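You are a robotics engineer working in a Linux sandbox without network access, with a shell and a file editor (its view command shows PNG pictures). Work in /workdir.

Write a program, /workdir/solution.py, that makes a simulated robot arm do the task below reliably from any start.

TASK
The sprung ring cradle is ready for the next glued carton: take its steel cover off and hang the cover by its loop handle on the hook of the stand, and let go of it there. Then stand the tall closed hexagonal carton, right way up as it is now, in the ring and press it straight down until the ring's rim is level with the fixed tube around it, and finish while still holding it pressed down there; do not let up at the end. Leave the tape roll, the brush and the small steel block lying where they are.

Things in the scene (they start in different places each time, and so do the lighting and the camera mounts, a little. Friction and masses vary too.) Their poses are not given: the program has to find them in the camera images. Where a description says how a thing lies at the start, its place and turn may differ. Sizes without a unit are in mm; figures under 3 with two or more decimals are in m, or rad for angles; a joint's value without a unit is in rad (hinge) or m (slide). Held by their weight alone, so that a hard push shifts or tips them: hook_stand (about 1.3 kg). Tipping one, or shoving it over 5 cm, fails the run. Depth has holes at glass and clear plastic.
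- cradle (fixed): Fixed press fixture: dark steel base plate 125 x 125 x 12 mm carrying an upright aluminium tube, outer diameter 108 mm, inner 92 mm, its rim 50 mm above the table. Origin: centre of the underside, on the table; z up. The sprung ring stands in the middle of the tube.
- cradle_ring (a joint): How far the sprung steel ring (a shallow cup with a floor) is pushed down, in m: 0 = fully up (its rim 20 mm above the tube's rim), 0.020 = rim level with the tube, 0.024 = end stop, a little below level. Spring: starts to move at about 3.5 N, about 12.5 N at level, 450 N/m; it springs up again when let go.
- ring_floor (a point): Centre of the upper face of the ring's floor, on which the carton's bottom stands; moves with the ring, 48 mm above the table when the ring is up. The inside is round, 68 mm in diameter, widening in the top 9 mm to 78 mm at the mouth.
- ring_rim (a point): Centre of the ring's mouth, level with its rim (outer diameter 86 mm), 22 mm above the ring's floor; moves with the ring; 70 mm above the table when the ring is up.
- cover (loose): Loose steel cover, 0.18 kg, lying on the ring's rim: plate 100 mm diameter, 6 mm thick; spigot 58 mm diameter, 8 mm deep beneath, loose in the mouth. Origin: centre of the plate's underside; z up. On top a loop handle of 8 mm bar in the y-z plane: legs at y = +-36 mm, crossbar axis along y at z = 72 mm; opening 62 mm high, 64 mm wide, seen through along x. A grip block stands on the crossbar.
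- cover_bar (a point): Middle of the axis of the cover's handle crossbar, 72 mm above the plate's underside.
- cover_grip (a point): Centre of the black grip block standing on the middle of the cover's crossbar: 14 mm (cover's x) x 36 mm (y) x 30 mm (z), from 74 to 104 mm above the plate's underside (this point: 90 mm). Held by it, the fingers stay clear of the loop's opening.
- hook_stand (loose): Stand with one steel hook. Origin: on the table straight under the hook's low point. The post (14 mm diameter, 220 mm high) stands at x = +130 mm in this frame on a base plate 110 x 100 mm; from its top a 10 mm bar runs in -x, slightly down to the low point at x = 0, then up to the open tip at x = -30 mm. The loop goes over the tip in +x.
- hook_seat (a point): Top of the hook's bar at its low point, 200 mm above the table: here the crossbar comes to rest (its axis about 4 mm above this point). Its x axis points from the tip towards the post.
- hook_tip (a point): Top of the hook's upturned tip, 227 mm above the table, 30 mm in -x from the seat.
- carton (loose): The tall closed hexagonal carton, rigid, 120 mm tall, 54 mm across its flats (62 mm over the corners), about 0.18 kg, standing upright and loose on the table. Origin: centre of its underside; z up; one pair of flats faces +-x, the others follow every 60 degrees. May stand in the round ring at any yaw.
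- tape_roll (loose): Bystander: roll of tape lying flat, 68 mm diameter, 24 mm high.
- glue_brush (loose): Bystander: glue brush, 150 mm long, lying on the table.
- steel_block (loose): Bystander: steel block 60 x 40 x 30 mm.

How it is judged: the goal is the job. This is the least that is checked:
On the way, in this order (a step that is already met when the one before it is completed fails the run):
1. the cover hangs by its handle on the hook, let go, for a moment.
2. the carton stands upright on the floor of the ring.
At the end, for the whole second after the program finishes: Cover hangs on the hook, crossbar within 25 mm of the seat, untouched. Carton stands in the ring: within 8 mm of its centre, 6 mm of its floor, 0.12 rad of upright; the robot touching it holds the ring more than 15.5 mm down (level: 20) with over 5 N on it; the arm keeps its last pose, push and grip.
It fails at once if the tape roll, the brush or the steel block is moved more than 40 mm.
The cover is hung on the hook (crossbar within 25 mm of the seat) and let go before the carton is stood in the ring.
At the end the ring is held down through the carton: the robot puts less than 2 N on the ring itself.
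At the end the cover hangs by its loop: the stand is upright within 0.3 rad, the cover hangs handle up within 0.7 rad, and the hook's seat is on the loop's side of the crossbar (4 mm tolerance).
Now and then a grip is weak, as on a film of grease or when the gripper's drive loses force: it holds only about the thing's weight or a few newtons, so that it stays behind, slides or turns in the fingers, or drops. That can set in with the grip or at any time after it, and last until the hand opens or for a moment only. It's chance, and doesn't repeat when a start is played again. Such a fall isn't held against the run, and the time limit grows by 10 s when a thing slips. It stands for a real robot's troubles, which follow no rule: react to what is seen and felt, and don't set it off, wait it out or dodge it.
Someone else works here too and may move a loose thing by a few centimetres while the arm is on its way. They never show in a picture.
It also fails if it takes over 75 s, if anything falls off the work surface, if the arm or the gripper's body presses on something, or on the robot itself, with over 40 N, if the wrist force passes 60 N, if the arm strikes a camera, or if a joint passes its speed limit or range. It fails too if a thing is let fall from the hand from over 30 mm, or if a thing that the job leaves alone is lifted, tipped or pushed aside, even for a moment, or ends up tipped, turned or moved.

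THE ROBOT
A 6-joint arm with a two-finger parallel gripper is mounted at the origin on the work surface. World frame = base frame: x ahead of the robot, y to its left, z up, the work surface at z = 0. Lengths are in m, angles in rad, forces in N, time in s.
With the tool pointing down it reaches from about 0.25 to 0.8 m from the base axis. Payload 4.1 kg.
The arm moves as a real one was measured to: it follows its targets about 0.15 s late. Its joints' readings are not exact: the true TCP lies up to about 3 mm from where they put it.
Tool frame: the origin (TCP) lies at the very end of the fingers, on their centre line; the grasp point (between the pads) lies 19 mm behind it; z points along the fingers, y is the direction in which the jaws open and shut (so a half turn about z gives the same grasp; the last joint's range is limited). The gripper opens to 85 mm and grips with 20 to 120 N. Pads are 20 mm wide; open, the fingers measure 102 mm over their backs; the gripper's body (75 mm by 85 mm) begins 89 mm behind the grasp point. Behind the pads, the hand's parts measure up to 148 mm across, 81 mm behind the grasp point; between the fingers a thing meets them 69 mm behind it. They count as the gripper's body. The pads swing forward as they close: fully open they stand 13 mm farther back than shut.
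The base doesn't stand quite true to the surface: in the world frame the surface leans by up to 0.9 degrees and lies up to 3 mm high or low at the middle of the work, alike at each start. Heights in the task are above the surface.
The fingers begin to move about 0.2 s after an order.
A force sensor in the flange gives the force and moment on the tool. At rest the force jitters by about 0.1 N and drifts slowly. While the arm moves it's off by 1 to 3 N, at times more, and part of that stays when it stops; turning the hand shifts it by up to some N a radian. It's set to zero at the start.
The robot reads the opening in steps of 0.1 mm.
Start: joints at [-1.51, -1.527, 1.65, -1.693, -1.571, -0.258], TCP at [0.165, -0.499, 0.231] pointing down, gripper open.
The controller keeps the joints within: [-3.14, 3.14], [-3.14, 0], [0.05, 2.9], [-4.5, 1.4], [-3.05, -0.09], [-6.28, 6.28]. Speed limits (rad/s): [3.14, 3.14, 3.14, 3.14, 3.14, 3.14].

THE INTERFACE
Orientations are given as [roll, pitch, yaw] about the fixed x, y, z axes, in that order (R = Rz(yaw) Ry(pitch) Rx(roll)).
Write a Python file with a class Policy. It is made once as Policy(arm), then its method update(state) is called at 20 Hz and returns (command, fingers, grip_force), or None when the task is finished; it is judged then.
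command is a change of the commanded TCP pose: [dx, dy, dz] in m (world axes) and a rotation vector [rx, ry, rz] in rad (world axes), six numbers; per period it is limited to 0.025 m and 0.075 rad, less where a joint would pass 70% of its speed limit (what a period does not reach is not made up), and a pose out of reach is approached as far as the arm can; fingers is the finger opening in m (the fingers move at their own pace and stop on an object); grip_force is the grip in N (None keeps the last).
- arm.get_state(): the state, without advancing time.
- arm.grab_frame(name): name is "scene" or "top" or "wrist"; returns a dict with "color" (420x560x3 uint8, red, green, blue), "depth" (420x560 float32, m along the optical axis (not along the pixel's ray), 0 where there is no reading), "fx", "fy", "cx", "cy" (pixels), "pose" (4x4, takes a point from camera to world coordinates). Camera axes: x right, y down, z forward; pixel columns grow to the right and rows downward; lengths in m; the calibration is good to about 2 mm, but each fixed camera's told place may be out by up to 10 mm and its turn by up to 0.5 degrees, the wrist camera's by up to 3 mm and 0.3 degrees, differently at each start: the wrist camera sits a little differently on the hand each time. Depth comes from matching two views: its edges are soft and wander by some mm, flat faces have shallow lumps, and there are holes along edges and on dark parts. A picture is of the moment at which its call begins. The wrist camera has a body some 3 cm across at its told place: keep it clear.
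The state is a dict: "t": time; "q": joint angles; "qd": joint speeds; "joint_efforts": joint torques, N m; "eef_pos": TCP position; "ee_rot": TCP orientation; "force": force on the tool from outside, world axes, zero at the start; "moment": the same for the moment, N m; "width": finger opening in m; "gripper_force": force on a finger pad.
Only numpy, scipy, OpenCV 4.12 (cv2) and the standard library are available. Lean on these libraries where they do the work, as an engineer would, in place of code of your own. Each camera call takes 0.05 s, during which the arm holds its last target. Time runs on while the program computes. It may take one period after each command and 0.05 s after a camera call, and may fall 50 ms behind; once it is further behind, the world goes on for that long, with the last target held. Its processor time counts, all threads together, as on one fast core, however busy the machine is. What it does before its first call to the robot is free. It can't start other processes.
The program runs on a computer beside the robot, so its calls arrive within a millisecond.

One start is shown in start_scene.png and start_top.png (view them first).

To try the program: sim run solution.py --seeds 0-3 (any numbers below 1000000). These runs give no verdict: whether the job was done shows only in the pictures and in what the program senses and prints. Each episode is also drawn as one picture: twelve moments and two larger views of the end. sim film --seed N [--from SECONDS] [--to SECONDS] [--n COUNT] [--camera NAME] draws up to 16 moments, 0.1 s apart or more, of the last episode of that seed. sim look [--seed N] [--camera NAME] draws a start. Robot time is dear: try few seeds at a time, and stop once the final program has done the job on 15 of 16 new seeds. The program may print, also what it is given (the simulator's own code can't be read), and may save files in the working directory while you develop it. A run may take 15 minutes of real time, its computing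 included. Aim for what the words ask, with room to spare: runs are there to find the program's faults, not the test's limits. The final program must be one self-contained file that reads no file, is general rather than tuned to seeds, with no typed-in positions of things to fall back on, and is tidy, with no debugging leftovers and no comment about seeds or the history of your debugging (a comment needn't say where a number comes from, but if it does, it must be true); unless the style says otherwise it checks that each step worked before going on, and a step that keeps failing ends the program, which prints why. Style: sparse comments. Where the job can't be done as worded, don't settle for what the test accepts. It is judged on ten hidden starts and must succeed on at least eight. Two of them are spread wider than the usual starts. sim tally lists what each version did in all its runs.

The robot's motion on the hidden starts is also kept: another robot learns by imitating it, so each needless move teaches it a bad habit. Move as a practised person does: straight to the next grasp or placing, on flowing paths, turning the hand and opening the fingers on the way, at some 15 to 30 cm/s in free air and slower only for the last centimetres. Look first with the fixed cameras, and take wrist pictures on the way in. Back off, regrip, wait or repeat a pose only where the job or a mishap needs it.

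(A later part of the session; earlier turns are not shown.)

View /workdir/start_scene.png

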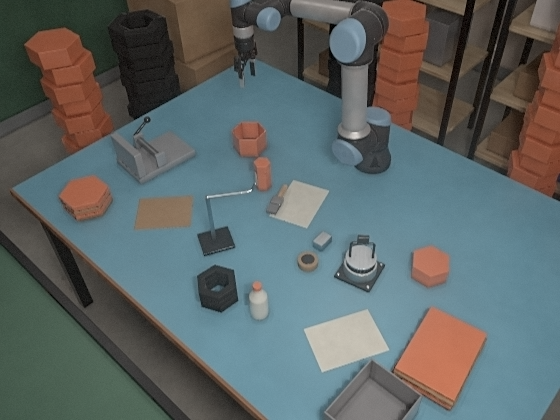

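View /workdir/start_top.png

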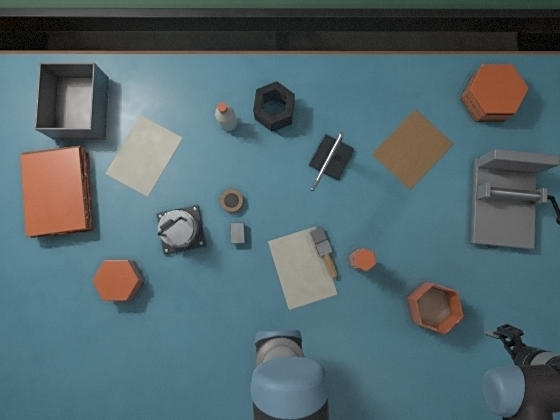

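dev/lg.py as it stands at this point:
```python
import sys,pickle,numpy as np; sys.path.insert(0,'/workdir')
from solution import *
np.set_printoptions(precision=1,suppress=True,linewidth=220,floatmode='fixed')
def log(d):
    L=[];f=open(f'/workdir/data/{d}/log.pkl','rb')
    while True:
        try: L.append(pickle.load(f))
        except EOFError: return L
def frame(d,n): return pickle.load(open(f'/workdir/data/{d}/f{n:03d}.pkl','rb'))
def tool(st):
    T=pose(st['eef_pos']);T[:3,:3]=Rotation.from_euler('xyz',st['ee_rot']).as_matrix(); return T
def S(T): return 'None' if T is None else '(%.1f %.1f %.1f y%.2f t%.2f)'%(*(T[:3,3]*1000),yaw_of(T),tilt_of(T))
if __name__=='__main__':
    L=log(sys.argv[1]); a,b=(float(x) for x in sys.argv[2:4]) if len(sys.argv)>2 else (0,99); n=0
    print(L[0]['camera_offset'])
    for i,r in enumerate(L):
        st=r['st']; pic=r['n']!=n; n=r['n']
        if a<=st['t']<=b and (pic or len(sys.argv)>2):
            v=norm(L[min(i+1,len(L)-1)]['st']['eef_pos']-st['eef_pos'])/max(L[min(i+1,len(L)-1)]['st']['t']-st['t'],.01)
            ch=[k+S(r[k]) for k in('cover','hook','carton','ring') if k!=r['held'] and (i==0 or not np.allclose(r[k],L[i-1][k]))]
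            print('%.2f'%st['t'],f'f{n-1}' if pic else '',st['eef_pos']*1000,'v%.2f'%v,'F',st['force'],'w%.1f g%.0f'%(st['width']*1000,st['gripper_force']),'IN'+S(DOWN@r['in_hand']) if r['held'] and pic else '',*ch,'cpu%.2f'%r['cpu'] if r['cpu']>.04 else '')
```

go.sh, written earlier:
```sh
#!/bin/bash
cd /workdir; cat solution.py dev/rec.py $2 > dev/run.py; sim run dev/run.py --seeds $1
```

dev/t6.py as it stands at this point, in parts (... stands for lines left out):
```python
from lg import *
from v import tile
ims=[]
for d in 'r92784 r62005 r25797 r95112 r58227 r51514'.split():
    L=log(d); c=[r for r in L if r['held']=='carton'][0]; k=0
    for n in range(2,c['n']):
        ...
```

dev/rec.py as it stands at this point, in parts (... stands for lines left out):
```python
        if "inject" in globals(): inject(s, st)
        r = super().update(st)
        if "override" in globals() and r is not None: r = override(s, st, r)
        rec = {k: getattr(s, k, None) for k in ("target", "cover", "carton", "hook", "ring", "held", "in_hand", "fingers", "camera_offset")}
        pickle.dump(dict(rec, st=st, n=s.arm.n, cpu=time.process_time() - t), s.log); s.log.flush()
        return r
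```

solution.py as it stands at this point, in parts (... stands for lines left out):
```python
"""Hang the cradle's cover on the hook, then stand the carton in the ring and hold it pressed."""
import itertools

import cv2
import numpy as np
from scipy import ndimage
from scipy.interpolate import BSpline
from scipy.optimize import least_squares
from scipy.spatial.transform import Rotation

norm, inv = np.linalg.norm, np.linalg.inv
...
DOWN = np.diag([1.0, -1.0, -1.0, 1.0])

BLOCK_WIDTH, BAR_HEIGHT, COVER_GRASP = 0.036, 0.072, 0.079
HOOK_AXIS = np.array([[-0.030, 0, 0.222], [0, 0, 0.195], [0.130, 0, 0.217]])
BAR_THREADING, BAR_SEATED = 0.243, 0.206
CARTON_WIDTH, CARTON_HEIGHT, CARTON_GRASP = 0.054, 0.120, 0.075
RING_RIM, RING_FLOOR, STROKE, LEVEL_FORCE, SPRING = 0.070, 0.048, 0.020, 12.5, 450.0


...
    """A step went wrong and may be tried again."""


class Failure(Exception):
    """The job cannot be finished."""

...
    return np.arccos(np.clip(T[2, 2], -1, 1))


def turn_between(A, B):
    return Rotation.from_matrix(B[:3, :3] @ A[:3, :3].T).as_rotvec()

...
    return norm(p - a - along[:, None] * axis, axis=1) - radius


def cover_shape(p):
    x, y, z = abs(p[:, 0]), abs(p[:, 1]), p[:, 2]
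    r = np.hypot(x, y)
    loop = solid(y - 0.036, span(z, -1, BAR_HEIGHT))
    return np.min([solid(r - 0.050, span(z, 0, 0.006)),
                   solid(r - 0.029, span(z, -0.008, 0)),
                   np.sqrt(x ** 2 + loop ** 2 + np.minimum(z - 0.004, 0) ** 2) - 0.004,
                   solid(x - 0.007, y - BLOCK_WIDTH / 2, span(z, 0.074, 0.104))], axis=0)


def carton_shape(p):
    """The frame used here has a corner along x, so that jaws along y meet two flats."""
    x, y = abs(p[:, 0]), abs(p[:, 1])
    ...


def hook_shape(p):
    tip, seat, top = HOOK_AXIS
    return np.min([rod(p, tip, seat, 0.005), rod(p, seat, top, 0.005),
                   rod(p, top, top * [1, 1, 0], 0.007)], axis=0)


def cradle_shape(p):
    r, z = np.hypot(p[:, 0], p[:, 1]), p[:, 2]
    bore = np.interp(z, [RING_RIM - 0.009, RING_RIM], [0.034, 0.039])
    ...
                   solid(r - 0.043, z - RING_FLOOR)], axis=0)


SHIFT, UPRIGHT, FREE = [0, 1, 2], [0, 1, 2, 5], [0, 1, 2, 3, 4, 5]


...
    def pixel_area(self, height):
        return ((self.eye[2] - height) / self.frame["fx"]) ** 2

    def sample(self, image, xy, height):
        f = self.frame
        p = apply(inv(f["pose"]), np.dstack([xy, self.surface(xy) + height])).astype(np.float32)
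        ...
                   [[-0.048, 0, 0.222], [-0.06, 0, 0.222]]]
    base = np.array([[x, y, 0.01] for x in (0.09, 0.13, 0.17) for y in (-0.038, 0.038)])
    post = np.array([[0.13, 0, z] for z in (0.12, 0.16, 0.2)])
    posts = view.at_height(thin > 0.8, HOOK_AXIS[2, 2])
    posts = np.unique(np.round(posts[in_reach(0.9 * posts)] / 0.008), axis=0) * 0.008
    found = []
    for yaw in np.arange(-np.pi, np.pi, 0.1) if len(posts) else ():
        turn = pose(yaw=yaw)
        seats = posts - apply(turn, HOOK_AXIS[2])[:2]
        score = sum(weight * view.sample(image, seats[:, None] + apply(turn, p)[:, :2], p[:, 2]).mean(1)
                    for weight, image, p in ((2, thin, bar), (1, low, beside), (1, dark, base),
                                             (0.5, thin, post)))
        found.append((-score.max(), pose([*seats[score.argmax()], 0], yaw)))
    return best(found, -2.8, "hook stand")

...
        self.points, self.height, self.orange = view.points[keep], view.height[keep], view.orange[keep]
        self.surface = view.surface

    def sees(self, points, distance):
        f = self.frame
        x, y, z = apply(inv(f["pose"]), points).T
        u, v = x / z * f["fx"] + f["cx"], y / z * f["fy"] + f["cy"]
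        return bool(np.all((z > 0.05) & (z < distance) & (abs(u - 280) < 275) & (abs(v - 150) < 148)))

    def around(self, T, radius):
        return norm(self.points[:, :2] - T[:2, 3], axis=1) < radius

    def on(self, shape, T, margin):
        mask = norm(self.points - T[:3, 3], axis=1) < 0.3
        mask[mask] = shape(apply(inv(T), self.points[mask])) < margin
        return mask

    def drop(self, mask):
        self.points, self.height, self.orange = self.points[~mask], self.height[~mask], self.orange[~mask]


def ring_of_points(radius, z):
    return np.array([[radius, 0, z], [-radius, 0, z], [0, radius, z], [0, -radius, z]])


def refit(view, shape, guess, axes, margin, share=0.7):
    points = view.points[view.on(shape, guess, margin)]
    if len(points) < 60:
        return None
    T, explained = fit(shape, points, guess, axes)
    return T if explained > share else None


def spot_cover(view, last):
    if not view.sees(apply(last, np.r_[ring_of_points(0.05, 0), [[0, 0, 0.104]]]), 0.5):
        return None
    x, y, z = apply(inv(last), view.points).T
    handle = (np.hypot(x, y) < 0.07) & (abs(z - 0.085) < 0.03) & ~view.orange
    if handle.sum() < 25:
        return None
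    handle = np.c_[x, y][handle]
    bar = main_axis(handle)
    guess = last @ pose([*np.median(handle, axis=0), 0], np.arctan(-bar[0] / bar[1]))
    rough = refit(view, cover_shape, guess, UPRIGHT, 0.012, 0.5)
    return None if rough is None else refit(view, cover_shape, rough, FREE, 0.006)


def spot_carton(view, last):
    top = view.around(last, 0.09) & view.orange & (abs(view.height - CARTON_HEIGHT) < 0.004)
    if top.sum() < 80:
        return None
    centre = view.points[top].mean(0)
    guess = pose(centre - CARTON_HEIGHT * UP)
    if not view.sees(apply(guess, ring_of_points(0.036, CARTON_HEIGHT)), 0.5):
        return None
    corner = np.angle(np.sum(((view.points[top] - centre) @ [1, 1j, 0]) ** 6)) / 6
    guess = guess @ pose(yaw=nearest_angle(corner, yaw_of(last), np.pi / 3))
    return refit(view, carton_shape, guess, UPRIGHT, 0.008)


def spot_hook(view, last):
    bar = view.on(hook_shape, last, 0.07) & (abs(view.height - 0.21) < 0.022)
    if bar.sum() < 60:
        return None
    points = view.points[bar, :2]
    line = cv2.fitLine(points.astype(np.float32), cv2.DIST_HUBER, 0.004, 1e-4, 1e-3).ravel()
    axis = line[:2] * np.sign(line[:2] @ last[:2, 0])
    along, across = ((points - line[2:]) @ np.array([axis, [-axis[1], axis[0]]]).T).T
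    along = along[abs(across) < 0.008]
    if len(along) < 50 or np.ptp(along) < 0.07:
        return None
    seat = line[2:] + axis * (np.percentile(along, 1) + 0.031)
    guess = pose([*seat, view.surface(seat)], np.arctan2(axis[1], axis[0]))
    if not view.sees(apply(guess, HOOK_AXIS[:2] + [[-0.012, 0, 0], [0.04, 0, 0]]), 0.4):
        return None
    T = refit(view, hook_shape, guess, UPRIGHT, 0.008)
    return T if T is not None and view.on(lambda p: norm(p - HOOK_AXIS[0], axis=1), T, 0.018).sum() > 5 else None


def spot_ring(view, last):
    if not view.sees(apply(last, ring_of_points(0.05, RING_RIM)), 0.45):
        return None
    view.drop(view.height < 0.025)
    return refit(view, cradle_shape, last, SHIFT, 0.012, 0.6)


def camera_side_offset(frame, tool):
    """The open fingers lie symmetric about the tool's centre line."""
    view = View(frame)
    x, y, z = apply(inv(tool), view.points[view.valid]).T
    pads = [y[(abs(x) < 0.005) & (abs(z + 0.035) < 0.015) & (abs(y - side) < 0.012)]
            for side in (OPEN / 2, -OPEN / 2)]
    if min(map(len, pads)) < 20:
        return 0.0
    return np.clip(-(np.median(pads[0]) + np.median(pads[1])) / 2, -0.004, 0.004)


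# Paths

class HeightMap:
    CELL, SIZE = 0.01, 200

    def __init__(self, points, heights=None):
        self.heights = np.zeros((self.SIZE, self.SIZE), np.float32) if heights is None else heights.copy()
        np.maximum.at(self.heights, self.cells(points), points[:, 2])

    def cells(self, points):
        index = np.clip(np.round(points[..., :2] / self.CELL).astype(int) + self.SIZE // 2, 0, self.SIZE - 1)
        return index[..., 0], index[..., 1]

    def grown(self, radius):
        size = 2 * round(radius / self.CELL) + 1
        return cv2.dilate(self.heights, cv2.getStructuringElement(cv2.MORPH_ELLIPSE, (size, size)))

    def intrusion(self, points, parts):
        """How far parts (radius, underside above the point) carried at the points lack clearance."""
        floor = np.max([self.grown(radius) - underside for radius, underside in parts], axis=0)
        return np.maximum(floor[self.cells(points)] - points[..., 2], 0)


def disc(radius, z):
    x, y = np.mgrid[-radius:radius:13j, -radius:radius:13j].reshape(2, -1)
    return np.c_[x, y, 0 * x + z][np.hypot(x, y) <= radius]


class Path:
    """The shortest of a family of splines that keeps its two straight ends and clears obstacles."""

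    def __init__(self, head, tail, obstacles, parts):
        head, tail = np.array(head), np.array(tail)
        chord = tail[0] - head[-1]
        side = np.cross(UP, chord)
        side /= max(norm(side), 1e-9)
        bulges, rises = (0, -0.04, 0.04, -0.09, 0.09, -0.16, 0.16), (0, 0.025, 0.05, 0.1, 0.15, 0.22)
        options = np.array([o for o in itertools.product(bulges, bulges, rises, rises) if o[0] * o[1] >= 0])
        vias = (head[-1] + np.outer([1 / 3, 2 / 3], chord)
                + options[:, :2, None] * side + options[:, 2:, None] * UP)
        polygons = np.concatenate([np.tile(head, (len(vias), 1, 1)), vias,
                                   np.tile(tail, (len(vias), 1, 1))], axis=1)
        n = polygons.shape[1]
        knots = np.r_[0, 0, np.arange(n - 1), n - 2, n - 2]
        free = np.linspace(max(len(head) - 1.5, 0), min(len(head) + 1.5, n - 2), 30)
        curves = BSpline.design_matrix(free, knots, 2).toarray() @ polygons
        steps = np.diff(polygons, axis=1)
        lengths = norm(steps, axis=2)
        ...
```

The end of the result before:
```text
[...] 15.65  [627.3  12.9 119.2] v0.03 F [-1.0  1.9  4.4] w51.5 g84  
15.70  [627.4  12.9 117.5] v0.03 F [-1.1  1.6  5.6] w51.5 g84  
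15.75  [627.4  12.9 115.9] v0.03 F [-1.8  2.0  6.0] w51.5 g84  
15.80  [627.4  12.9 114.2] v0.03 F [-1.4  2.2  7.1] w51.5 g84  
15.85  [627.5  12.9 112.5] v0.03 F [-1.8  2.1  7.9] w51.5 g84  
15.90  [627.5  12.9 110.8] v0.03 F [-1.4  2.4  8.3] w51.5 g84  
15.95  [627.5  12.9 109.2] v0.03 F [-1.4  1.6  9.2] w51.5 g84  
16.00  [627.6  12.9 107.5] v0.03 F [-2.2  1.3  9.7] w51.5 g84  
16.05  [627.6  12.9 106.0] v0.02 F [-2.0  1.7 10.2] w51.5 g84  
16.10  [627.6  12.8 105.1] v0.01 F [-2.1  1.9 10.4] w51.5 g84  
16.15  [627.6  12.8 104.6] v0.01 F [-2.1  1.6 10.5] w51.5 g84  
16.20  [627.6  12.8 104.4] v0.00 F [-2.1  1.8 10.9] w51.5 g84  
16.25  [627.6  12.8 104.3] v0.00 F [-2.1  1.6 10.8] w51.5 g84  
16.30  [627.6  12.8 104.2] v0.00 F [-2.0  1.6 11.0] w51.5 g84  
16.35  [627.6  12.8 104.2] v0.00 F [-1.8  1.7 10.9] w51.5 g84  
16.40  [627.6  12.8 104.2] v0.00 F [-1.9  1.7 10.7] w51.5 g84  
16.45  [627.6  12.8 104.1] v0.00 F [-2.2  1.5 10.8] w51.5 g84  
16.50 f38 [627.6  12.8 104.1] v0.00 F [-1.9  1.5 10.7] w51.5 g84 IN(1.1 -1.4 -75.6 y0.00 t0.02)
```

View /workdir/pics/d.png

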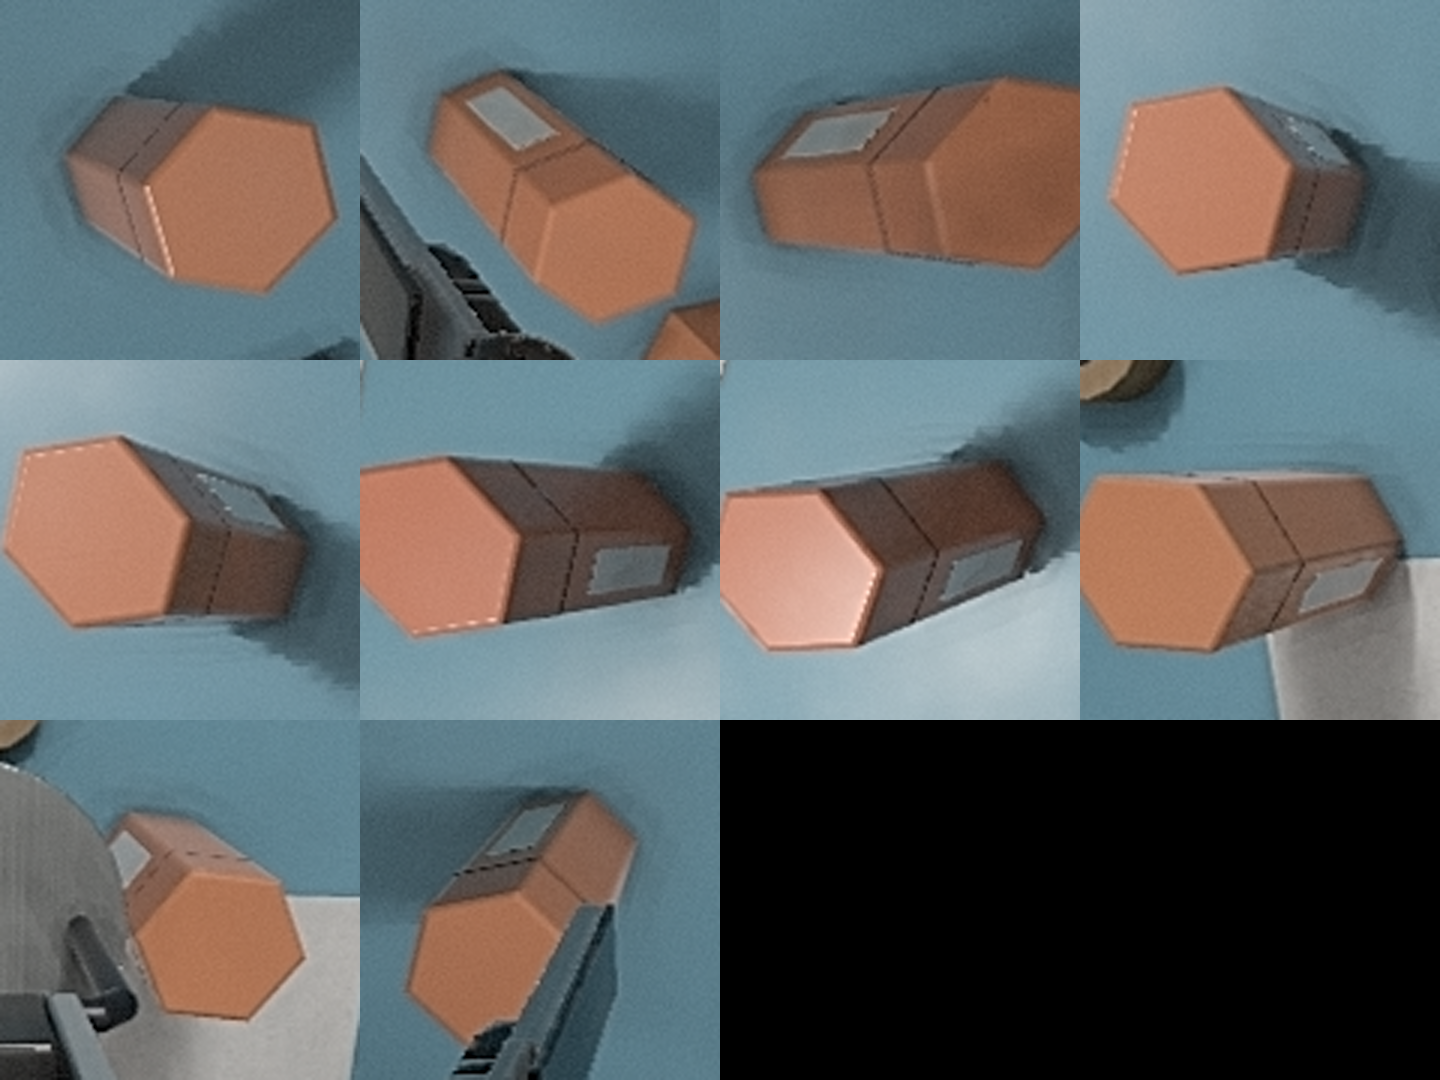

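```bash
cd /workdir/dev; cat > t7.py <<'E'
from lg import *
for d in 'r92784 r62005 r25797 r95112 r58227 r51514'.split():
    L=log(d); c=[r for r in L if r['held']=='carton'][0]; T=c['carton']; out=[]
    for n in range(c['n']-8,c['n']-2):
        name,f,st=frame(d,n); bh=cv2.morphologyEx(f['color'][...,0].copy(),cv2.MORPH_BLACKHAT,np.ones((5,5),'u1')).astype('f4')
        faces=[T@pose(yaw=k*np.pi/3) for k in range(6)]; F=max(faces,key=lambda F:F[:3,1]@(f['pose'][:3,3]-T[:3,3]))
        if F[:3,1]@(f['pose'][:3,3]-T[:3,3])<.12: continue
        z,x=np.meshgrid(np.arange(.01,.11,.001),np.linspace(-.01,.01,9)); p=apply(inv(f['pose'])@F,np.dstack([x,0*x+.027,z])).astype('f4')
        s=cv2.remap(bh,(p[...,0]/p[...,2]*f['fx']+f['cx']).astype('f4'),(p[...,1]/p[...,2]*f['fy']+f['cy']).astype('f4'),1).mean(0); out.append((10+int(s.argmax()),int(s.max())))
    print(out)
E
python3 t7.py
cd ..; python3 - <<'E'
s=open('solution.py').read()
def sub(a,b,new):
    global s
    i=s.index(a); j=s.index(b,i) if b else len(s); s=s[:i]+new+s[j:]
def rep(a,b):
    global s
    assert s.count(a)==1,a; s=s.replace(a,b)
rep('HOOK_AXIS = np.array([[-0.030, 0, 0.222], [0, 0, 0.195], [0.130, 0, 0.217]])','HOOK_AXIS = np.array([[-0.030, 0, 0.222], [-0.019, 0, 0.197], [0, 0, 0.195], [0.130, 0, 0.217]])')
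rep('CARTON_WIDTH, CARTON_HEIGHT, CARTON_GRASP = 0.054, 0.120, 0.075','CARTON_WIDTH, CARTON_HEIGHT, CARTON_GRASP, LID_SEAM = 0.054, 0.120, 0.075, 0.088')
rep('RING_RIM, RING_FLOOR, STROKE, LEVEL_FORCE, SPRING = 0.070, 0.048, 0.020, 12.5, 450.0','RING_RIM, RING_FLOOR, STROKE = 0.070, 0.048, 0.020')
rep('''class Failure(''','''class Blocked(Mishap):
    """The hand cannot go on along its path."""


class Failure(''')
rep('''def turn_between''','''def levelled(T):
    return pose(T[:3, 3], yaw_of(T)) if tilt_of(T) < 0.06 else T


def turn_between''')
rep('def cover_shape(p):','def cover_shape(p, underside=0.0):')
rep('span(z, 0, 0.006))','span(z, underside, 0.006))')
rep('''def carton_shape''','''def cover_from_above(p):
    """With a bottomless plate a fit cannot take the top face for the underside."""
    return cover_shape(p, underside=-1.0)


def carton_shape''')
sub('    tip, seat, top = HOOK_AXIS\n','def cradle_shape','''    bars = [rod(p, a, b, 0.005) for a, b in zip(HOOK_AXIS, HOOK_AXIS[1:])]
    return np.min(bars + [rod(p, HOOK_AXIS[-1], HOOK_AXIS[-1] * [1, 1, 0], 0.007)], axis=0)


''')
rep('SHIFT, UPRIGHT, FREE = [0, 1, 2], [0, 1, 2, 5], [0, 1, 2, 3, 4, 5]','''# The motions that a fit may use, of x, y, z, roll, pitch, yaw.
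LENGTHWISE, SHIFT, SLIP, UPRIGHT, FREE = [0, 2], [0, 1, 2], [0, 2, 4], [0, 1, 2, 5], [0, 1, 2, 3, 4, 5]''')
s=s.replace('HOOK_AXIS[2, 2]','HOOK_AXIS[-1, 2]').replace('apply(turn, HOOK_AXIS[2])','apply(turn, HOOK_AXIS[-1])')
sub('    def sample(self, image','def blobs','''

def project(frame, points):
    x, y, z = np.moveaxis(apply(inv(frame["pose"]), points), -1, 0)
    return x / z * frame["fx"] + frame["cx"], y / z * frame["fy"] + frame["cy"], z


def sample(frame, image, points):
    u, v, _ = project(frame, points)
    return cv2.remap(image, u.astype(np.float32), v.astype(np.float32), cv2.INTER_LINEAR)


'''[1:])
sub('        seats = posts - apply','        found.append((-score','''        seats = posts - apply(turn, HOOK_AXIS[-1])[:2]
        seats = np.c_[seats, view.surface(seats)]
        score = sum(weight * sample(view.frame, image, seats[:, None] + apply(turn, p)).mean(1)
                    for weight, image, p in ((2, thin, bar), (1, low, beside), (1, dark, base),
                                             (0.5, thin, post)))
''')
rep('pose([*seats[score.argmax()], 0], yaw)','pose(seats[score.argmax()] * [1, 1, 0], yaw)')
sub('    def sees(self','def camera_side_offset','''    def sees(self, points, distance):
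        u, v, z = project(self.frame, points)
        return bool(np.all((z > 0.05) & (z < distance) & (abs(u - 280) < 275) & (abs(v - 150) < 148)))

    def on(self, shape, T, margin):
        mask = norm(self.points - T[:3, 3], axis=1) < 0.3
        mask[mask] = shape(apply(inv(T), self.points[mask])) < margin
        return mask

    def drop(self, mask):
        self.points, self.height, self.orange = self.points[~mask], self.height[~mask], self.orange[~mask]


def disc(radius, z, count=13):
    x, y = np.mgrid[-1:1:count * 1j, -1:1:count * 1j].reshape(2, -1)
    return np.c_[radius * x, radius * y, 0 * x + z][np.hypot(x, y) <= 1]


def refit(view, shape, guess, axes, margin, share=0.7, model=None):
    points = view.points[view.on(shape, guess, margin)]
    if len(points) < 60:
        return None
    T, explained = fit(model or shape, points, guess, axes)
    return T if explained > share else None


def hexagon_yaw(points):
    return np.angle(np.sum(((points - points.mean(0)) @ [1, 1j, 0]) ** 6)) / 6


def spot_cover(view, last):
    if not view.sees(apply(last, np.r_[disc(0.05, 0, 3), [[0, 0, 0.104]]]), 0.5):
        return None
    x, y, z = apply(inv(last), view.points).T
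    handle = np.c_[x, y][(np.hypot(x, y) < 0.07) & (abs(z - 0.085) < 0.03) & ~view.orange]
    if len(handle) < 25:
        return None
    bar = main_axis(handle)
    guess = last @ pose([*np.median(handle, axis=0), 0], np.arctan(-bar[0] / bar[1]))
    rough = refit(view, cover_shape, guess, UPRIGHT, 0.014, 0.5, cover_from_above)
    return None if rough is None else refit(view, cover_shape, rough, FREE, 0.006, 0.7, cover_from_above)


def spot_carton(view, last):
    p = apply(inv(last), view.points) - CARTON_HEIGHT * UP
    top = p[view.orange & (norm(p[:, :2], axis=1) < 0.1) & (abs(p[:, 2]) < 0.014)]
    if len(top) < 80:
        return None
    top = top[abs(top[:, 2] - np.percentile(top[:, 2], 65)) < 0.003]
    if not 0.026 < np.percentile(norm(top - top.mean(0), axis=1), 98) < 0.037:
        return None
    guess = last @ pose(top.mean(0), hexagon_yaw(top))
    if not view.sees(apply(guess, disc(0.036, CARTON_HEIGHT, 3)), 0.5):
        return None
    return refit(view, carton_shape, guess, UPRIGHT, 0.008)


def spot_hook(view, last):
    points = view.points[view.on(hook_shape, last, 0.08) & (abs(view.height - 0.213) < 0.018), :2]
    if len(points) < 60:
        return None
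    axis, centre = cv2.fitLine(points.astype(np.float32), cv2.DIST_HUBER, 0.004, 1e-4, 1e-3).reshape(2, 2)
    axis *= np.sign(axis @ last[:2, 0])
    along, across = ((points - centre) @ np.array([axis, [-axis[1], axis[0]]]).T).T
    along = along[abs(across) < 0.008]
    if len(along) < 50 or np.ptp(along) < 0.07:
        return None
    seat = centre + axis * (np.percentile(along, 1) + 0.031)
    guess = pose([*seat, view.surface(seat)], np.arctan2(axis[1], axis[0]))
    if not view.sees(apply(guess, [HOOK_AXIS[0] - [0.012, 0, 0], [0.04, 0, 0.2]]), 0.35):
        return None
    T = refit(view, hook_shape, guess, LENGTHWISE, 0.008)
    if T is None or view.on(lambda p: norm(p - HOOK_AXIS[0], axis=1), T, 0.014).sum() < 5:
        return None
    return T


def spot_ring(view, last):
    if not view.sees(apply(last, disc(0.05, RING_RIM, 3)), 0.45):
        return None
    view.drop(view.height < 0.025)
    x, y, z = apply(inv(last), view.points).T
    rim = (abs(np.hypot(x, y) - 0.04) < 0.012) & (abs(z - RING_RIM) < 0.008)
    sectors = np.histogram(np.arctan2(y, x)[rim], 12, (-np.pi, np.pi))[0]
    return refit(view, cradle_shape, last, SHIFT, 0.012, 0.6) if np.sum(sectors > 3) >= 7 else None


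def lying_frame(T):
    """The same origin and z axis, with y horizontal and x upward."""
    y = np.cross(T[:3, 2], UP)
    y /= norm(y)
    lying = T.copy()
    lying[:3, :2] = np.c_[np.cross(y, T[:3, 2]), y]
    return lying


def lid_first(view, T):
    """A lying carton's pose with z towards the end that shows the lid's seam."""
    lines = cv2.morphologyEx(view.frame["color"][..., 0].astype(np.float32), cv2.MORPH_BLACKHAT, np.ones((5, 5)))
    z, y = np.meshgrid(LID_SEAM + np.linspace(-0.008, 0.008, 33), np.linspace(-0.012, 0.012, 13))
    patch = np.dstack([0 * y + CARTON_WIDTH / 2, y, z])
    return max(T, T @ pose(CARTON_HEIGHT * UP) @ DOWN,
               key=lambda end: sample(view.frame, lines, apply(lying_frame(end), patch)).mean(0).max())


def cover_guesses(centre, top):
    for yaw in np.arange(4) * np.pi / 4:
        yield cover_from_above, pose([*centre, top - 0.104], yaw)
    for yaw in np.arange(10) * np.pi / 5:
        yield cover_shape, pose([*centre, top - 0.045], yaw) @ pose([-0.003, 0, 0], pitch=1.98)


def carton_guesses(centre, top):
    for yaw in (0, np.pi / 6):
        yield carton_shape, pose([*centre, top - CARTON_HEIGHT], yaw)
    for yaw in np.arange(6) * np.pi / 6:
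        yield carton_shape, (pose([*centre, top - CARTON_WIDTH / 2], yaw, np.pi / 2)
                             @ pose(-CARTON_HEIGHT / 2 * UP, np.pi / 2))


def spot_fallen(view, thing, eligible):
    """The pose, standing or lying, that best explains the heap of points nearest its last place."""
    tall = view.points[eligible & (view.height > 0.035)]
    if len(tall) < 40:
        return None
    crowd = cKDTree(tall[:, :2]).query_ball_point(tall[:, :2], 0.02, return_length=True) > 25
    if not crowd.any():
        return None
    centre = tall[crowd][norm(tall[crowd, :2] - thing.pose[:2, 3], axis=1).argmin(), :2]
    for radius in (0.1, 0.075):
        heap = tall[norm(tall[:, :2] - centre, axis=1) < radius]
        centre = heap[:, :2].mean(0)
    points = view.points[norm(view.points[:, :2] - centre, axis=1) < 0.1]
    fits = [fit(shape, points, guess, FREE, (0.01, 0.003, 0.0012))
            for shape, guess in thing.guesses(centre, np.percentile(heap[:, 2], 98))]
    T = max(fits, key=lambda f: f[1])[0]
    return T if np.mean(abs(thing.shape(apply(inv(T), heap))) < 0.004) > 0.7 else None


''')
rep('from scipy.spatial.transform','from scipy.spatial import cKDTree\nfrom scipy.spatial.transform')
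sub('def disc(radius, z):',None,'''def route(head, tail, obstacles, parts, ceiling):
    """Control points of the shortest of a family of splines that clears the obstacles."""
    head, tail = np.array(head), np.array(tail)
    chord = tail[0] - head[-1]
    side = np.cross(UP, chord)
    side /= max(norm(side), 1e-9)
    bulges, rises = (0, -0.04, 0.04, -0.09, 0.09, -0.16, 0.16), (0, 0.025, 0.05, 0.1, 0.15, 0.22)
    options = np.array([o for o in itertools.product(bulges, bulges, rises, rises) if o[0] * o[1] >= 0])
    vias = head[-1] + np.outer([1 / 3, 2 / 3], chord) + options[:, :2, None] * side + options[:, 2:, None] * UP
    vias[..., 2] = np.minimum(vias[..., 2], ceiling)
    polygons = np.concatenate([np.tile(head, (len(vias), 1, 1)), vias, np.tile(tail, (len(vias), 1, 1))], axis=1)
    n = polygons.shape[1]
    free = np.linspace(max(len(head) - 1.5, 0), min(len(head) + 1.5, n - 2), 30)
    curves = BSpline.design_matrix(free, knots(n), 2).toarray() @ polygons
    steps = np.diff(polygons, axis=1)
    lengths = norm(steps, axis=2)
    bends = norm(np.diff(steps / (lengths[..., None] + 1e-9), axis=1), axis=2)
    lack = obstacles.intrusion(curves, parts) + np.maximum(0.27 - norm(curves[..., :2], axis=2), 0)
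    cost = lengths.sum(1) + 0.012 * (bends ** 2).sum(1) + 4 * lack.max(1) + 20 * lack.mean(1)
    return polygons[cost.argmin()]


def knots(count):
    return np.r_[0, 0, np.arange(count - 1), count - 2, count - 2]


class Path:
    """A spline by arc length, with the speeds that its bends and its end allow."""

    def __init__(self, polygon):
        n = len(polygon)
        curve = BSpline(knots(n), polygon, 2)(np.linspace(0, n - 2, 400))
        arc = np.r_[0, np.cumsum(norm(np.diff(curve, axis=0), axis=1))]
        self.length, self.end = arc[-1], curve[-1]
        self.arc = np.linspace(0, self.length, max(int(self.length / 0.004), 4))
        self.points = np.column_stack([np.interp(self.arc, arc, c) for c in curve.T])
        ds = max(self.arc[1], 1e-6)
        bend = norm(np.gradient(np.gradient(self.points, ds, axis=0), ds, axis=0), axis=1)
        squared = np.clip(ACCEL / (bend + 1e-6), 0.06 ** 2, SPEED ** 2)
        squared = np.minimum(squared, 0.03 ** 2 + 2 * BRAKE * (self.length - self.arc))
        ahead = np.minimum.accumulate((squared + 2 * ACCEL * self.arc)[::-1])[::-1]
        self.speeds = np.sqrt(ahead - 2 * ACCEL * self.arc)

    def at(self, s):
        return np.array([np.interp(s, self.arc, c) for c in self.points.T])


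# Fingers, knuckles and camera with their margins: (radius, underside above the TCP).
HAND_PARTS = [(0.07, -0.02), (0.10, 0.05), (0.12, 0.15)]
HAND_POINTS = np.array([[0.08, -0.012, -0.175]]
                       + [[0, side * y, z] for side in (-1, 1) for y, z in ((0.045, -0.01), (0.065, -0.09))]
                       + [[x, y, z] for x in (-0.035, 0.035) for y in (-0.04, 0.04) for z in (-0.12, -0.2, -0.28)])


@dataclass
class Thing:
    name: str
    pose: np.ndarray
    shape: Callable
    spot: Callable
    outline: np.ndarray
    guesses: Callable = None
    width: float = 0.0
    seen_at: float = -np.inf


class Policy:
    def __init__(self, arm):
        self.arm = arm
        self.state = self.target = None
        self.fingers, self.grip = OPEN, 40.0
        self.velocity, self.force_level = np.zeros(3), np.zeros(3)
        self.held = self.in_hand = None
        self.way_out, self.trail = [], []
        self.steps = self.run()

    def update(self, state):
        self.state = state
        self.force_level += 0.12 * (state["force"] - self.force_level)
        try:
            return next(self.steps, None)
        except Failure as failure:
            print(f"Stopped at {state['t']:.1f} s: {failure}")
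            return None

    def run(self):
        self.target = self.tool()
        self.survey()
        yield from self.attempt("hanging the cover", self.hang_cover, self.cover)
        yield from self.attempt("pressing the carton", self.press_carton, self.carton)

    def attempt(self, name, step, thing):
        trouble = None
        for _ in range(TRIES):
            try:
                if trouble:
                    yield from self.recover(thing, trouble)
                return (yield from step())
            except Mishap as mishap:
                trouble = mishap
                print(f"{self.state['t']:.1f} s, {name}: {trouble}")
        raise Failure(f"{name} failed {TRIES} times, last because {trouble}")

    # Sensing

    def tool(self):
        T = pose(self.state["eef_pos"])
        T[:3, :3] = Rotation.from_euler("xyz", self.state["ee_rot"]).as_matrix()
        return T

    def survey(self):
        self.camera_offset = camera_side_offset(self.arm.grab_frame("wrist"), self.tool())
        view = View(self.arm.grab_frame("top"))
        handle = np.linspace([0, -0.04, 0.104], [0, 0.04, 0.104], 12)
        self.cover = Thing("cover", survey_cover(view), cover_shape, spot_cover,
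                           np.r_[disc(0.05, 0.006), handle], cover_guesses, BLOCK_WIDTH)
        self.carton = Thing("carton", survey_carton(view), carton_shape, spot_carton,
                            np.concatenate([disc(0.031, z) for z in np.linspace(0, CARTON_HEIGHT, 7)]),
                            carton_guesses, CARTON_WIDTH)
        self.hook = Thing("hook", survey_hook(view), hook_shape, spot_hook,
                          np.linspace([-0.035, 0, 0.227], [0.137, 0, 0.227], 36))
        self.ring = Thing("ring", pose([*self.cover.pose[:2, 3], 0]), cradle_shape, spot_ring, disc(0.054, RING_RIM))
        self.things = [self.cover, self.carton, self.hook, self.ring]
        robot = ndimage.binary_dilation(view.valid & (view.height > 0.25), iterations=10)
        points = np.dstack([view.points[..., :2], view.height])[view.valid & ~robot & (view.height > 0.015)]
        for thing in self.things:
            points = points[(thing.shape(apply(inv(thing.pose), points)) > 0.03)
                            | (norm(points - thing.pose[:3, 3], axis=1) > 0.3)]
        self.clutter = HeightMap(points)

    def obstacles(self, without=None):
        outlines = []
        for thing in self.things:
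            if thing is not self.held and thing is not without:
                outline = thing.outline
                if thing is self.hook and self.held is self.cover:
                    outline = outline[outline[:, 0] > 0.01]
                outlines.append(apply(thing.pose, outline))
        return HeightMap(np.concatenate(outlines), self.clutter.heights)

    def look(self):
        self.state = self.arm.get_state()
        view = CloseView(self.arm.grab_frame("wrist"), self.tool(), self.state["width"], self.camera_offset)
        if self.held:
            self.track_load(view)
        return view

    def track_load(self, view):
        load, in_hand = self.held, self.in_hand
        model = cover_from_above if load is self.cover else load.shape
        others = view.on(hook_shape, self.hook.pose, 0.006) | view.on(cradle_shape, self.ring.pose, 0.004)
        points = view.points[view.on(load.shape, view.tool @ in_hand, 0.025) & ~others]
        if len(points) > 100:
            slip, explained = fit(lambda p: model(apply(inv(in_hand), p)), apply(inv(view.tool), points),
                                  np.eye(4), SLIP)
            if explained > 0.6:
                self.in_hand = slip @ in_hand
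        load.pose = view.tool @ self.in_hand
        view.drop(view.on(load.shape, load.pose, 0.008))

    def slid(self):
        """How far the load has moved out of the fingers since it was gripped."""
        return (self.in_hand @ inv(self.gripped_as))[2, 3]

    def watch(self, thing, view, spot=None):
        T = (spot or thing.spot)(view, thing.pose)
        if T is not None:
            thing.pose, thing.seen_at = T, self.state["t"]

    def check_grip(self):
        load = self.held
        if load and self.state["width"] < load.width - 0.010:
            self.held = None
            raise Mishap(f"the {load.name} slipped out of the fingers")
        if load and self.slid() > 0.008 and norm(load.pose[:3, 3] - self.picked_at) < 0.008:
            self.held = None
            raise Mishap(f"the {load.name} stayed behind")

    # Motion

    def command(self, move=np.zeros(3), turn=np.zeros(3)):
        move, turn = limited(move, 0.0245), limited(turn, 0.073)
        self.target[:3, 3] += move
        self.target[:3, :3] = Rotation.from_rotvec(turn).as_matrix() @ self.target[:3, :3]
        return np.r_[move, turn], self.fingers, self.grip

    def wait(self, seconds):
        for _ in range(round(seconds / PERIOD)):
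            self.velocity = 0.5 * self.velocity
            yield self.command(self.velocity * PERIOD)

    def plan(self, aim, straight=False):
        goal, lead_in = aim()
        here, end = self.target[:3, 3], goal[:3, 3]
        if straight:
            return Path(np.linspace(here, end, 3))
        head = [here] + [here + offset for offset in self.way_out]
        if norm(self.velocity) > 0.02:
            head = [here, here + 0.12 * self.velocity]
        parts, ceiling = list(HAND_PARTS), 0.45
        if self.held:
            parts.append((self.held.outline[:, 0].max() + 0.025, -self.in_hand[2, 3] - 0.028))
        if self.held is self.cover:
            ceiling = lead_in[0][2] + 0.005    # the plate has to come in under the hook
        return Path(route(head, [*lead_in, end], self.obstacles(), parts, ceiling))

    def travel(self, aim, thing=None, gate=0.0, spot=None, straight=False, fingers=None):
        """Fly to aim(), a tool pose and the points that lead into it, watching the thing it aims at.

        The last `gate` metres are entered only in line with a fresh sighting of that thing.
        """
        path = self.plan(aim, straight)
        clear = 0.6 * norm(self.way_out[-1]) if len(self.way_out) else 0.0
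        self.way_out, self.trail = [], []
        s, speed, shift, spin = 0.0, norm(self.velocity), np.zeros(3), np.zeros(3)
        for tick in range(400):
            left = path.length - s
            watching = thing and 0.01 < left < 0.45
            # A picture costs a period; the steps on either side of it make that up.
            dt = PERIOD
            if (self.held or watching) and tick >= 5 and tick % 5 < 2:
                dt = 1.5 * PERIOD
                if tick % 5:
                    view = self.look()
                    if watching:
                        self.watch(thing, view, spot)
                    if self.held is self.cover and self.ring.seen_at < 0:
                        self.watch(self.ring, view)
            self.check_grip()
            if norm(self.state["force"] - self.force_level) > 9:
                self.velocity = np.zeros(3)
                yield self.command(self.state["eef_pos"] - self.target[:3, 3])
                raise Blocked("the hand ran into something")
            if fingers and s >= clear:
                self.fingers = fingers

            goal = aim()[0]
            error = goal[:3, 3] - path.end - shift
            turn = turn_between(self.target, goal)
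            if left <= 0 and norm(error) < 0.001 and norm(turn) < 0.02:
                self.velocity = np.zeros(3)
                return
            if left < gate and thing is not self.ring and self.state["t"] - thing.seen_at > 2.0:
                raise Blocked(f"the wrist camera lost sight of the {thing.name}")
            if left < gate and norm(error[:2]) > 0.015 and not straight:
                raise Blocked(f"the {thing.name} moved at the last moment")
            if s >= clear and left > gate + 0.2 and norm(error) > 0.012 and not straight:
                path = self.plan(aim)
                s, clear, left, shift, error = 0.0, 0.0, path.length, np.zeros(3), np.zeros(3)

            room = max(left - gate, 0)
            lag = max((norm(turn) - 0.1) / (0.9 * TURN_RATE), (norm(error) - 0.004) / 0.06, 1e-3)
            top_speed = min(np.interp(s + speed * dt, path.arc, path.speeds), SPEED if lag <= 1e-3 else room / lag)
            speed = np.clip(max(top_speed, 0.02), speed - 2 * ACCEL * dt, speed + ACCEL * dt)
            s = min(s + speed * dt, path.length)
            if s >= min(clear, path.length):
                shift = shift + limited(error * dt / 0.15, 0.1 * dt)
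                spin += 0.5 * (limited(turn / max((room - 0.01) / speed, 0.2), TURN_RATE) - spin)
            move = path.at(s) + shift - self.target[:3, 3]
            self.velocity = move / dt
            self.trail.append(self.target[:3, 3].copy())
            yield self.command(move, spin * dt)
        raise Blocked("the hand did not arrive")

    def back_off(self, distance):
        """Retrace the end of the last path."""
        while self.trail and distance > 0:
            move = limited(self.trail[-1] - self.target[:3, 3], 0.15 * PERIOD)
            if norm(move) < 0.149 * PERIOD:
                self.trail.pop()
            distance -= norm(move)
            yield self.command(move)

    def easiest(self, hands, without):
        """Index of the tool pose that needs the least turning, clear of obstacles and within reach."""
        hands = np.array(hands)
        points = np.array([apply(hand, HAND_POINTS) for hand in hands])
        lack = self.obstacles(without).intrusion(points, [(0.02, -0.008)]).sum(1)
        turns = np.array([turn_between(self.target, hand) for hand in hands])
        wrist = norm(hands[:, :2, 3] - 0.3 * hands[:, :2, 2], axis=1)
        winding = abs(self.state["q"][5] - turns[:, 2])
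        return np.argmin(norm(turns, axis=1) + 100 * lack + 50 * np.maximum(abs(wrist - 0.53) - 0.25, 0)
                         + 5 * np.maximum(winding - 3.2, 0))

    def fetch(self, thing, hold, depth, opening, force, spot=None):
        """Grip the thing with the tool at `hold` in its frame, which reaches `depth` over it."""
        def aim():
            hand = levelled(thing.pose) @ hold
            return hand, apply(hand, [[0, 0, -depth - 0.06], [0, 0, -depth - 0.005]])

        offset = apply(inv(aim()[0]), self.target[:3, 3])
        in_line = norm(offset[:2]) < 0.012 and offset[2] > -depth - 0.06 and norm(turn_between(self.target, aim()[0])) < 0.2
        yield from self.travel(aim, thing, depth + 0.008, spot, in_line, opening)
        self.fingers, self.grip = 0.0, force
        yield from self.wait(0.3)
        for _ in range(30):
            before = self.state["width"]
            yield self.command()
            if before - self.state["width"] < 0.0004 and before < opening - 0.006:
                break
        if not -0.008 < self.state["width"] - thing.width < 0.009:
            raise Blocked(f"the fingers closed to {1000 * self.state['width']:.0f} mm, not on the {thing.name}")
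        if self.state["gripper_force"] < 0.3 * force:
            raise Mishap(f"the grip on the {thing.name} is weak")
        self.held, self.picked_at = thing, thing.pose[:3, 3].copy()
        self.in_hand = self.gripped_as = inv(hold)
        self.way_out = [0.6 * depth * UP, (depth + 0.03) * UP]

    def release(self, opening):
        self.fingers, self.held = opening, None
        for _ in range(25):
            yield self.command()
            if self.state["width"] > opening - 0.01:
                return
        raise Mishap("the fingers did not open")

    def bring(self, T, places):
        """The aim that takes the load's origin through the places, turned as T is."""
        hand = T @ inv(self.in_hand)
        way = np.asarray(places) + hand[:3, 3] - T[:3, 3]
        hand[:3, 3] = way[-1]
        return hand, way[:-1]

    # The cover

    def off_seat(self):
        return norm(apply(self.cover.pose, BAR_HEIGHT * UP) - apply(self.hook.pose, 0.204 * UP))

    def hang_cover(self):
        def aim():
            bar = [[-0.1, 0, BAR_THREADING], [-0.05, 0, BAR_THREADING], [0.002, 0, BAR_THREADING], [0, 0, BAR_SEATED]]
            return self.bring(self.hook.pose, apply(self.hook.pose, bar) - BAR_HEIGHT * UP)

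        if not self.held:
            if self.off_seat() < 0.018:
                return
            if self.cover.pose[:2, 1] @ self.hook.pose[:2, 1] < 0:
                self.cover.pose = self.cover.pose @ pose(yaw=np.pi)
            yield from self.fetch(self.cover, pose(COVER_GRASP * UP) @ DOWN, 0.025, 0.07, 60.0)
        try:
            yield from self.travel(aim, self.hook, gate=0.075)
        except Blocked:
            self.cover.pose = self.tool() @ self.in_hand
            if self.off_seat() > 0.012:
                raise
        self.cover.pose = self.target @ self.in_hand
        yield from self.release(0.064)
        self.way_out = [0.025 * UP, 0.055 * UP]
        view = self.look()
        view.drop(view.on(hook_shape, self.hook.pose, 0.005))
        T = refit(view, cover_shape, self.cover.pose, FREE, 0.02, 0.6, cover_from_above)
        if T is not None:
            self.cover.pose = T
        if T is None or self.off_seat() > 0.018:
            raise Mishap("the cover does not hang on the seat")

    # The carton

    def fetch_carton(self):
        def spot(view, last):
            T = spot_carton(view, last)
            return None if T is None else face(T)

        def face(T):
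            turns = [T @ pose(yaw=k * np.pi / 3) for k in range(6)]
            turns.sort(key=lambda turned: norm(turn_between(turned, self.carton.pose)))
            if self.carton.seen_at > began:
                return turns[0]
            return turns[self.easiest([levelled(turned) @ hold for turned in turns], self.carton)]

        hold, began = pose(CARTON_GRASP * UP) @ DOWN, self.state["t"]
        if self.carton.seen_at < 0:
            self.carton.pose = pose(self.carton.pose[:3, 3], yaw_of(self.target @ DOWN))
        else:
            self.carton.pose = face(self.carton.pose)
        yield from self.fetch(self.carton, hold, CARTON_HEIGHT - CARTON_GRASP, OPEN, 80.0, spot)

    def in_ring(self):
        x, y, z = apply(inv(self.ring.pose), self.carton.pose[:3, 3])
        return np.hypot(x, y) < 0.007 and z < RING_FLOOR + 0.013 and tilt_of(self.carton.pose) < 0.08

    def press_carton(self):
        def aim():
            heights = [RING_RIM + 0.04, RING_RIM + 0.008, RING_FLOOR + 0.01]
            return self.bring(pose(yaw=yaw), apply(self.ring.pose, np.outer(heights, UP)))

        if not self.held:
            yield from self.fetch_carton()
        if not self.in_ring():
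            yaws = yaw_of(self.target @ DOWN) + np.linspace(-1.2, 1.2, 9)
            pressed = self.ring.pose[:3, 3] + (RING_FLOOR - STROKE + CARTON_GRASP) * UP
            yaw = yaws[self.easiest([pose(pressed, yaw) @ DOWN for yaw in yaws], self.ring)]
            yield from self.travel(aim, self.ring, gate=0.02)
        self.way_out = []
        yield from self.press()

    def press(self):
        unloaded, level = self.force_level.copy(), self.ring.pose[2, 3] + RING_FLOOR - STROKE
        steady = 0
        for tick in range(80):
            looked = tick % 5 == 4
            if looked:
                self.look()
            self.check_grip()
            push = self.state["force"] - unloaded
            if push[2] > 22 or norm(push[:2]) > 20:
                raise Blocked("the carton jams in the ring")
            if self.slid() < -0.012:
                break
            to_go = (self.target @ self.in_hand)[2, 3] - level
            steady = steady + 1 if to_go < 0.0005 else 0
            if looked and steady > 5:
                if self.in_ring() and push[2] > 6.5:
                    return
                break
            give = limited(push * [1, 1, 0], max(norm(push[:2]) - 4, 0))
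            yield self.command(limited(4e-5 * give, 0.0004) - (0 if steady else min(to_go, 0.002)) * UP)
        # The spring is let up first, or it would throw the carton.
        while (self.target @ self.in_hand)[2, 3] < level + STROKE - 0.002 and self.state["force"][2] > unloaded[2] + 1:
            yield self.command(0.002 * UP)
        self.held = None
        raise Mishap("the carton slid in the fingers and did not press the ring level")

    # Recovery

    def recover(self, thing, trouble):
        if not self.held:
            self.fingers = OPEN
        yield from self.wait(0.15)
        if not self.held:
            yield from self.release(OPEN)
        if isinstance(trouble, Blocked):
            yield from self.back_off(0.09)
        if not self.held:
            yield from self.find(thing)
            if tilt_of(thing.pose) > 0.7:
                yield from self.stand_up(thing)

    def find(self, thing):
        """Look for the thing from where the hand is, then from higher up and from either side."""
        place, hand = thing.pose[:3, 3] * [1, 1, 0], pose(yaw=yaw_of(self.target @ DOWN)) @ DOWN
        for ahead in (None, -0.03, -0.2, 0.12):
            if ahead is not None:
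                lookout = pose(place + ahead * hand[:3, 0] + 0.27 * UP) @ hand
                self.way_out = [0.025 * UP, 0.05 * UP] if self.target[2, 3] < 0.24 else []
                yield from self.travel(lambda: (lookout, []))
                yield from self.wait(0.15)
            view = self.look()
            floor = self.clutter.grown(0.025)[self.clutter.cells(view.points)]
            known = (floor > 0) & (view.height < floor + 0.015)
            for other in self.things:
                if other is not thing:
                    known |= view.on(other.shape, other.pose, 0.02 if other.seen_at < 0 else 0.006)
            view.drop(known)
            T = spot_fallen(view, thing, view.orange == (thing is self.carton))
            if T is None or not view.sees(apply(T, thing.outline), 0.6) and tilt_of(T) > 0.7:
                continue
            yield from self.wait(0.15)
            again = self.look()
            if again.on(thing.shape, T, 0.003).sum() < 0.7 * view.on(thing.shape, T, 0.003).sum():
                continue
            thing.pose = lid_first(view, T) if thing is self.carton and tilt_of(T) > 0.7 else T
            thing.seen_at = self.state["t"]
            rest = view.points[~view.on(thing.shape, T, 0.02) & (view.height < 0.04)]
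            self.clutter = HeightMap(rest, self.clutter.heights)
            if thing is self.cover and self.off_seat() < 0.018:
                self.way_out = [0.025 * UP, 0.055 * UP]
            return
        raise Mishap(f"the {thing.name} is not to be found")

    def stand_up(self, thing):
        """Grip the lying thing with the hand leaning to its top, turn it a right angle and set it down."""
        def spot(view, last):
            return refit(view, thing.shape, last, FREE, 0.008)

        lying = lying_frame(thing.pose)
        point = apply(lying, [0.004, 0, 0.091] if thing is self.cover else [-0.012, 0, 0.058])
        heading = np.arctan2(lying[1, 2], lying[0, 2])
        hands = [pose(point, heading, lean) @ DOWN @ pose(yaw=flip) for lean in (0.8, 0.6) for flip in (0, np.pi)]
        hand = hands[self.easiest(hands, thing)]
        yield from self.fetch(thing, inv(thing.pose) @ hand, 0.05, OPEN, 80.0, spot)

        x, y = np.mgrid[-0.2:0.2:21j, -0.2:0.2:21j].reshape(2, -1)
        spots = point * [1, 1, 0] + np.c_[x, y, 0 * x]
        taken = self.obstacles().intrusion(spots, [(0.08, 0.0)]) > 0.008
        place = spots[np.argmin(np.hypot(x, y) + taken + 2 * np.maximum(abs(norm(spots, axis=1) - 0.5) - 0.13, 0))]
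        view = self.look()
        place[2] = view.surface(place[:2]) + 0.002
        upright = Rotation.from_rotvec(-np.pi / 2 * lying[:3, 1] * np.sign(np.cross(UP, lying[:3, 2]) @ lying[:3, 1]))
        turned = np.eye(4)
        turned[:3, :3] = upright.as_matrix() @ thing.pose[:3, :3]
        options = [pose(yaw=yaw) @ turned for yaw in np.linspace(-1.5, 1.5, 7)]
        for option in options:
            option[:3, 3] = place - apply(option, thing.outline)[:, 2].min() * UP
        end = options[self.easiest([option @ inv(self.in_hand) for option in options], thing)]

        def above(height):
            return self.bring(end, [end[:3, 3] + height * UP])

        raised = above(0.1)[0]
        raised[2, 3] = max(raised[2, 3], self.target[2, 3] + 0.14)
        self.way_out = [0.025 * UP, 0.06 * UP]
        yield from self.travel(lambda: (raised, [raised[:3, 3] + 0.001 * UP]))
        yield from self.travel(lambda: above(0.0), straight=True)
        yield from self.release(OPEN)
        away = self.target @ pose([0, 0, -0.08])
        yield from self.travel(lambda: (away, []), straight=True)
        yield from self.find(thing)
        if tilt_of(thing.pose) > 0.7:
            raise Mishap(f"the {thing.name} fell over again")
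''')
rep('import itertools\n','import itertools\nfrom dataclasses import dataclass\nfrom typing import Callable\n')
rep('@dataclass\n','@dataclass(eq=False)\n')
open('solution.py','w').write(s)
r=open('dev/rec.py').read()
r=r.replace('''rec = {k: getattr(s, k, None) for k in ("target", "cover", "carton", "hook", "ring", "held", "in_hand", "fingers", "camera_offset")}''','''rec = {k: getattr(s, k, None) for k in ("target", "in_hand", "fingers", "camera_offset")}
        rec.update({t.name: t.pose for t in s.things}, held=s.held.name if s.held else None)''')
open('dev/rec.py','w').write(r)
E
dev/go.sh 1,4,6,9 | grep -v drawn
```

```text
[(54, 4), (86, 25), (85, 24)]
[(18, 3), (89, 24), (89, 21), (88, 25)]
[(93, 12), (95, 13), (18, 11), (13, 17)]
[(91, 28), (91, 24), (91, 19), (91, 11)]
[(74, 20), (87, 29), (87, 23), (86, 23), (85, 23)]
[(89, 28), (89, 30), (90, 28), (93, 19)]
seed 1: ran (23.22 s, 0.42 s of it while the program computed)
  peaks (forces smoothed over 0.04 s; joint_speed as a share of its limit): {'wrist_N': 13.48, 'joint_speed': 0.26}
  printed:
    dir /workdir/data/r64483
    5.2 s, hanging the cover: the cover stayed behind
    8.1 s, hanging the cover: the cover stayed behind
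seed 4: ran (17.82 s, 0.07 s of it while the program computed)
  peaks (forces smoothed over 0.04 s; joint_speed as a share of its limit): {'wrist_N': 11.51, 'joint_speed': 0.23}
  printed:
    dir /workdir/data/r64436
seed 6: ran (17.18 s, 0.08 s of it while the program computed)
  peaks (forces smoothed over 0.04 s; joint_speed as a share of its limit): {'wrist_N': 10.99, 'joint_speed': 0.23}
  printed:
    dir /workdir/data/r56954
seed 9: ran (18.98 s, 0.08 s of it while the program computed)
  peaks (forces smoothed over 0.04 s; joint_speed as a share of its limit): {'wrist_N': 17.4, 'joint_speed': 0.32}
  printed:
    dir /workdir/data/r84678
    11.9 s, pressing the carton: the carton stayed behind
    13.8 s, pressing the carton: the hand ran into something
4 run
```

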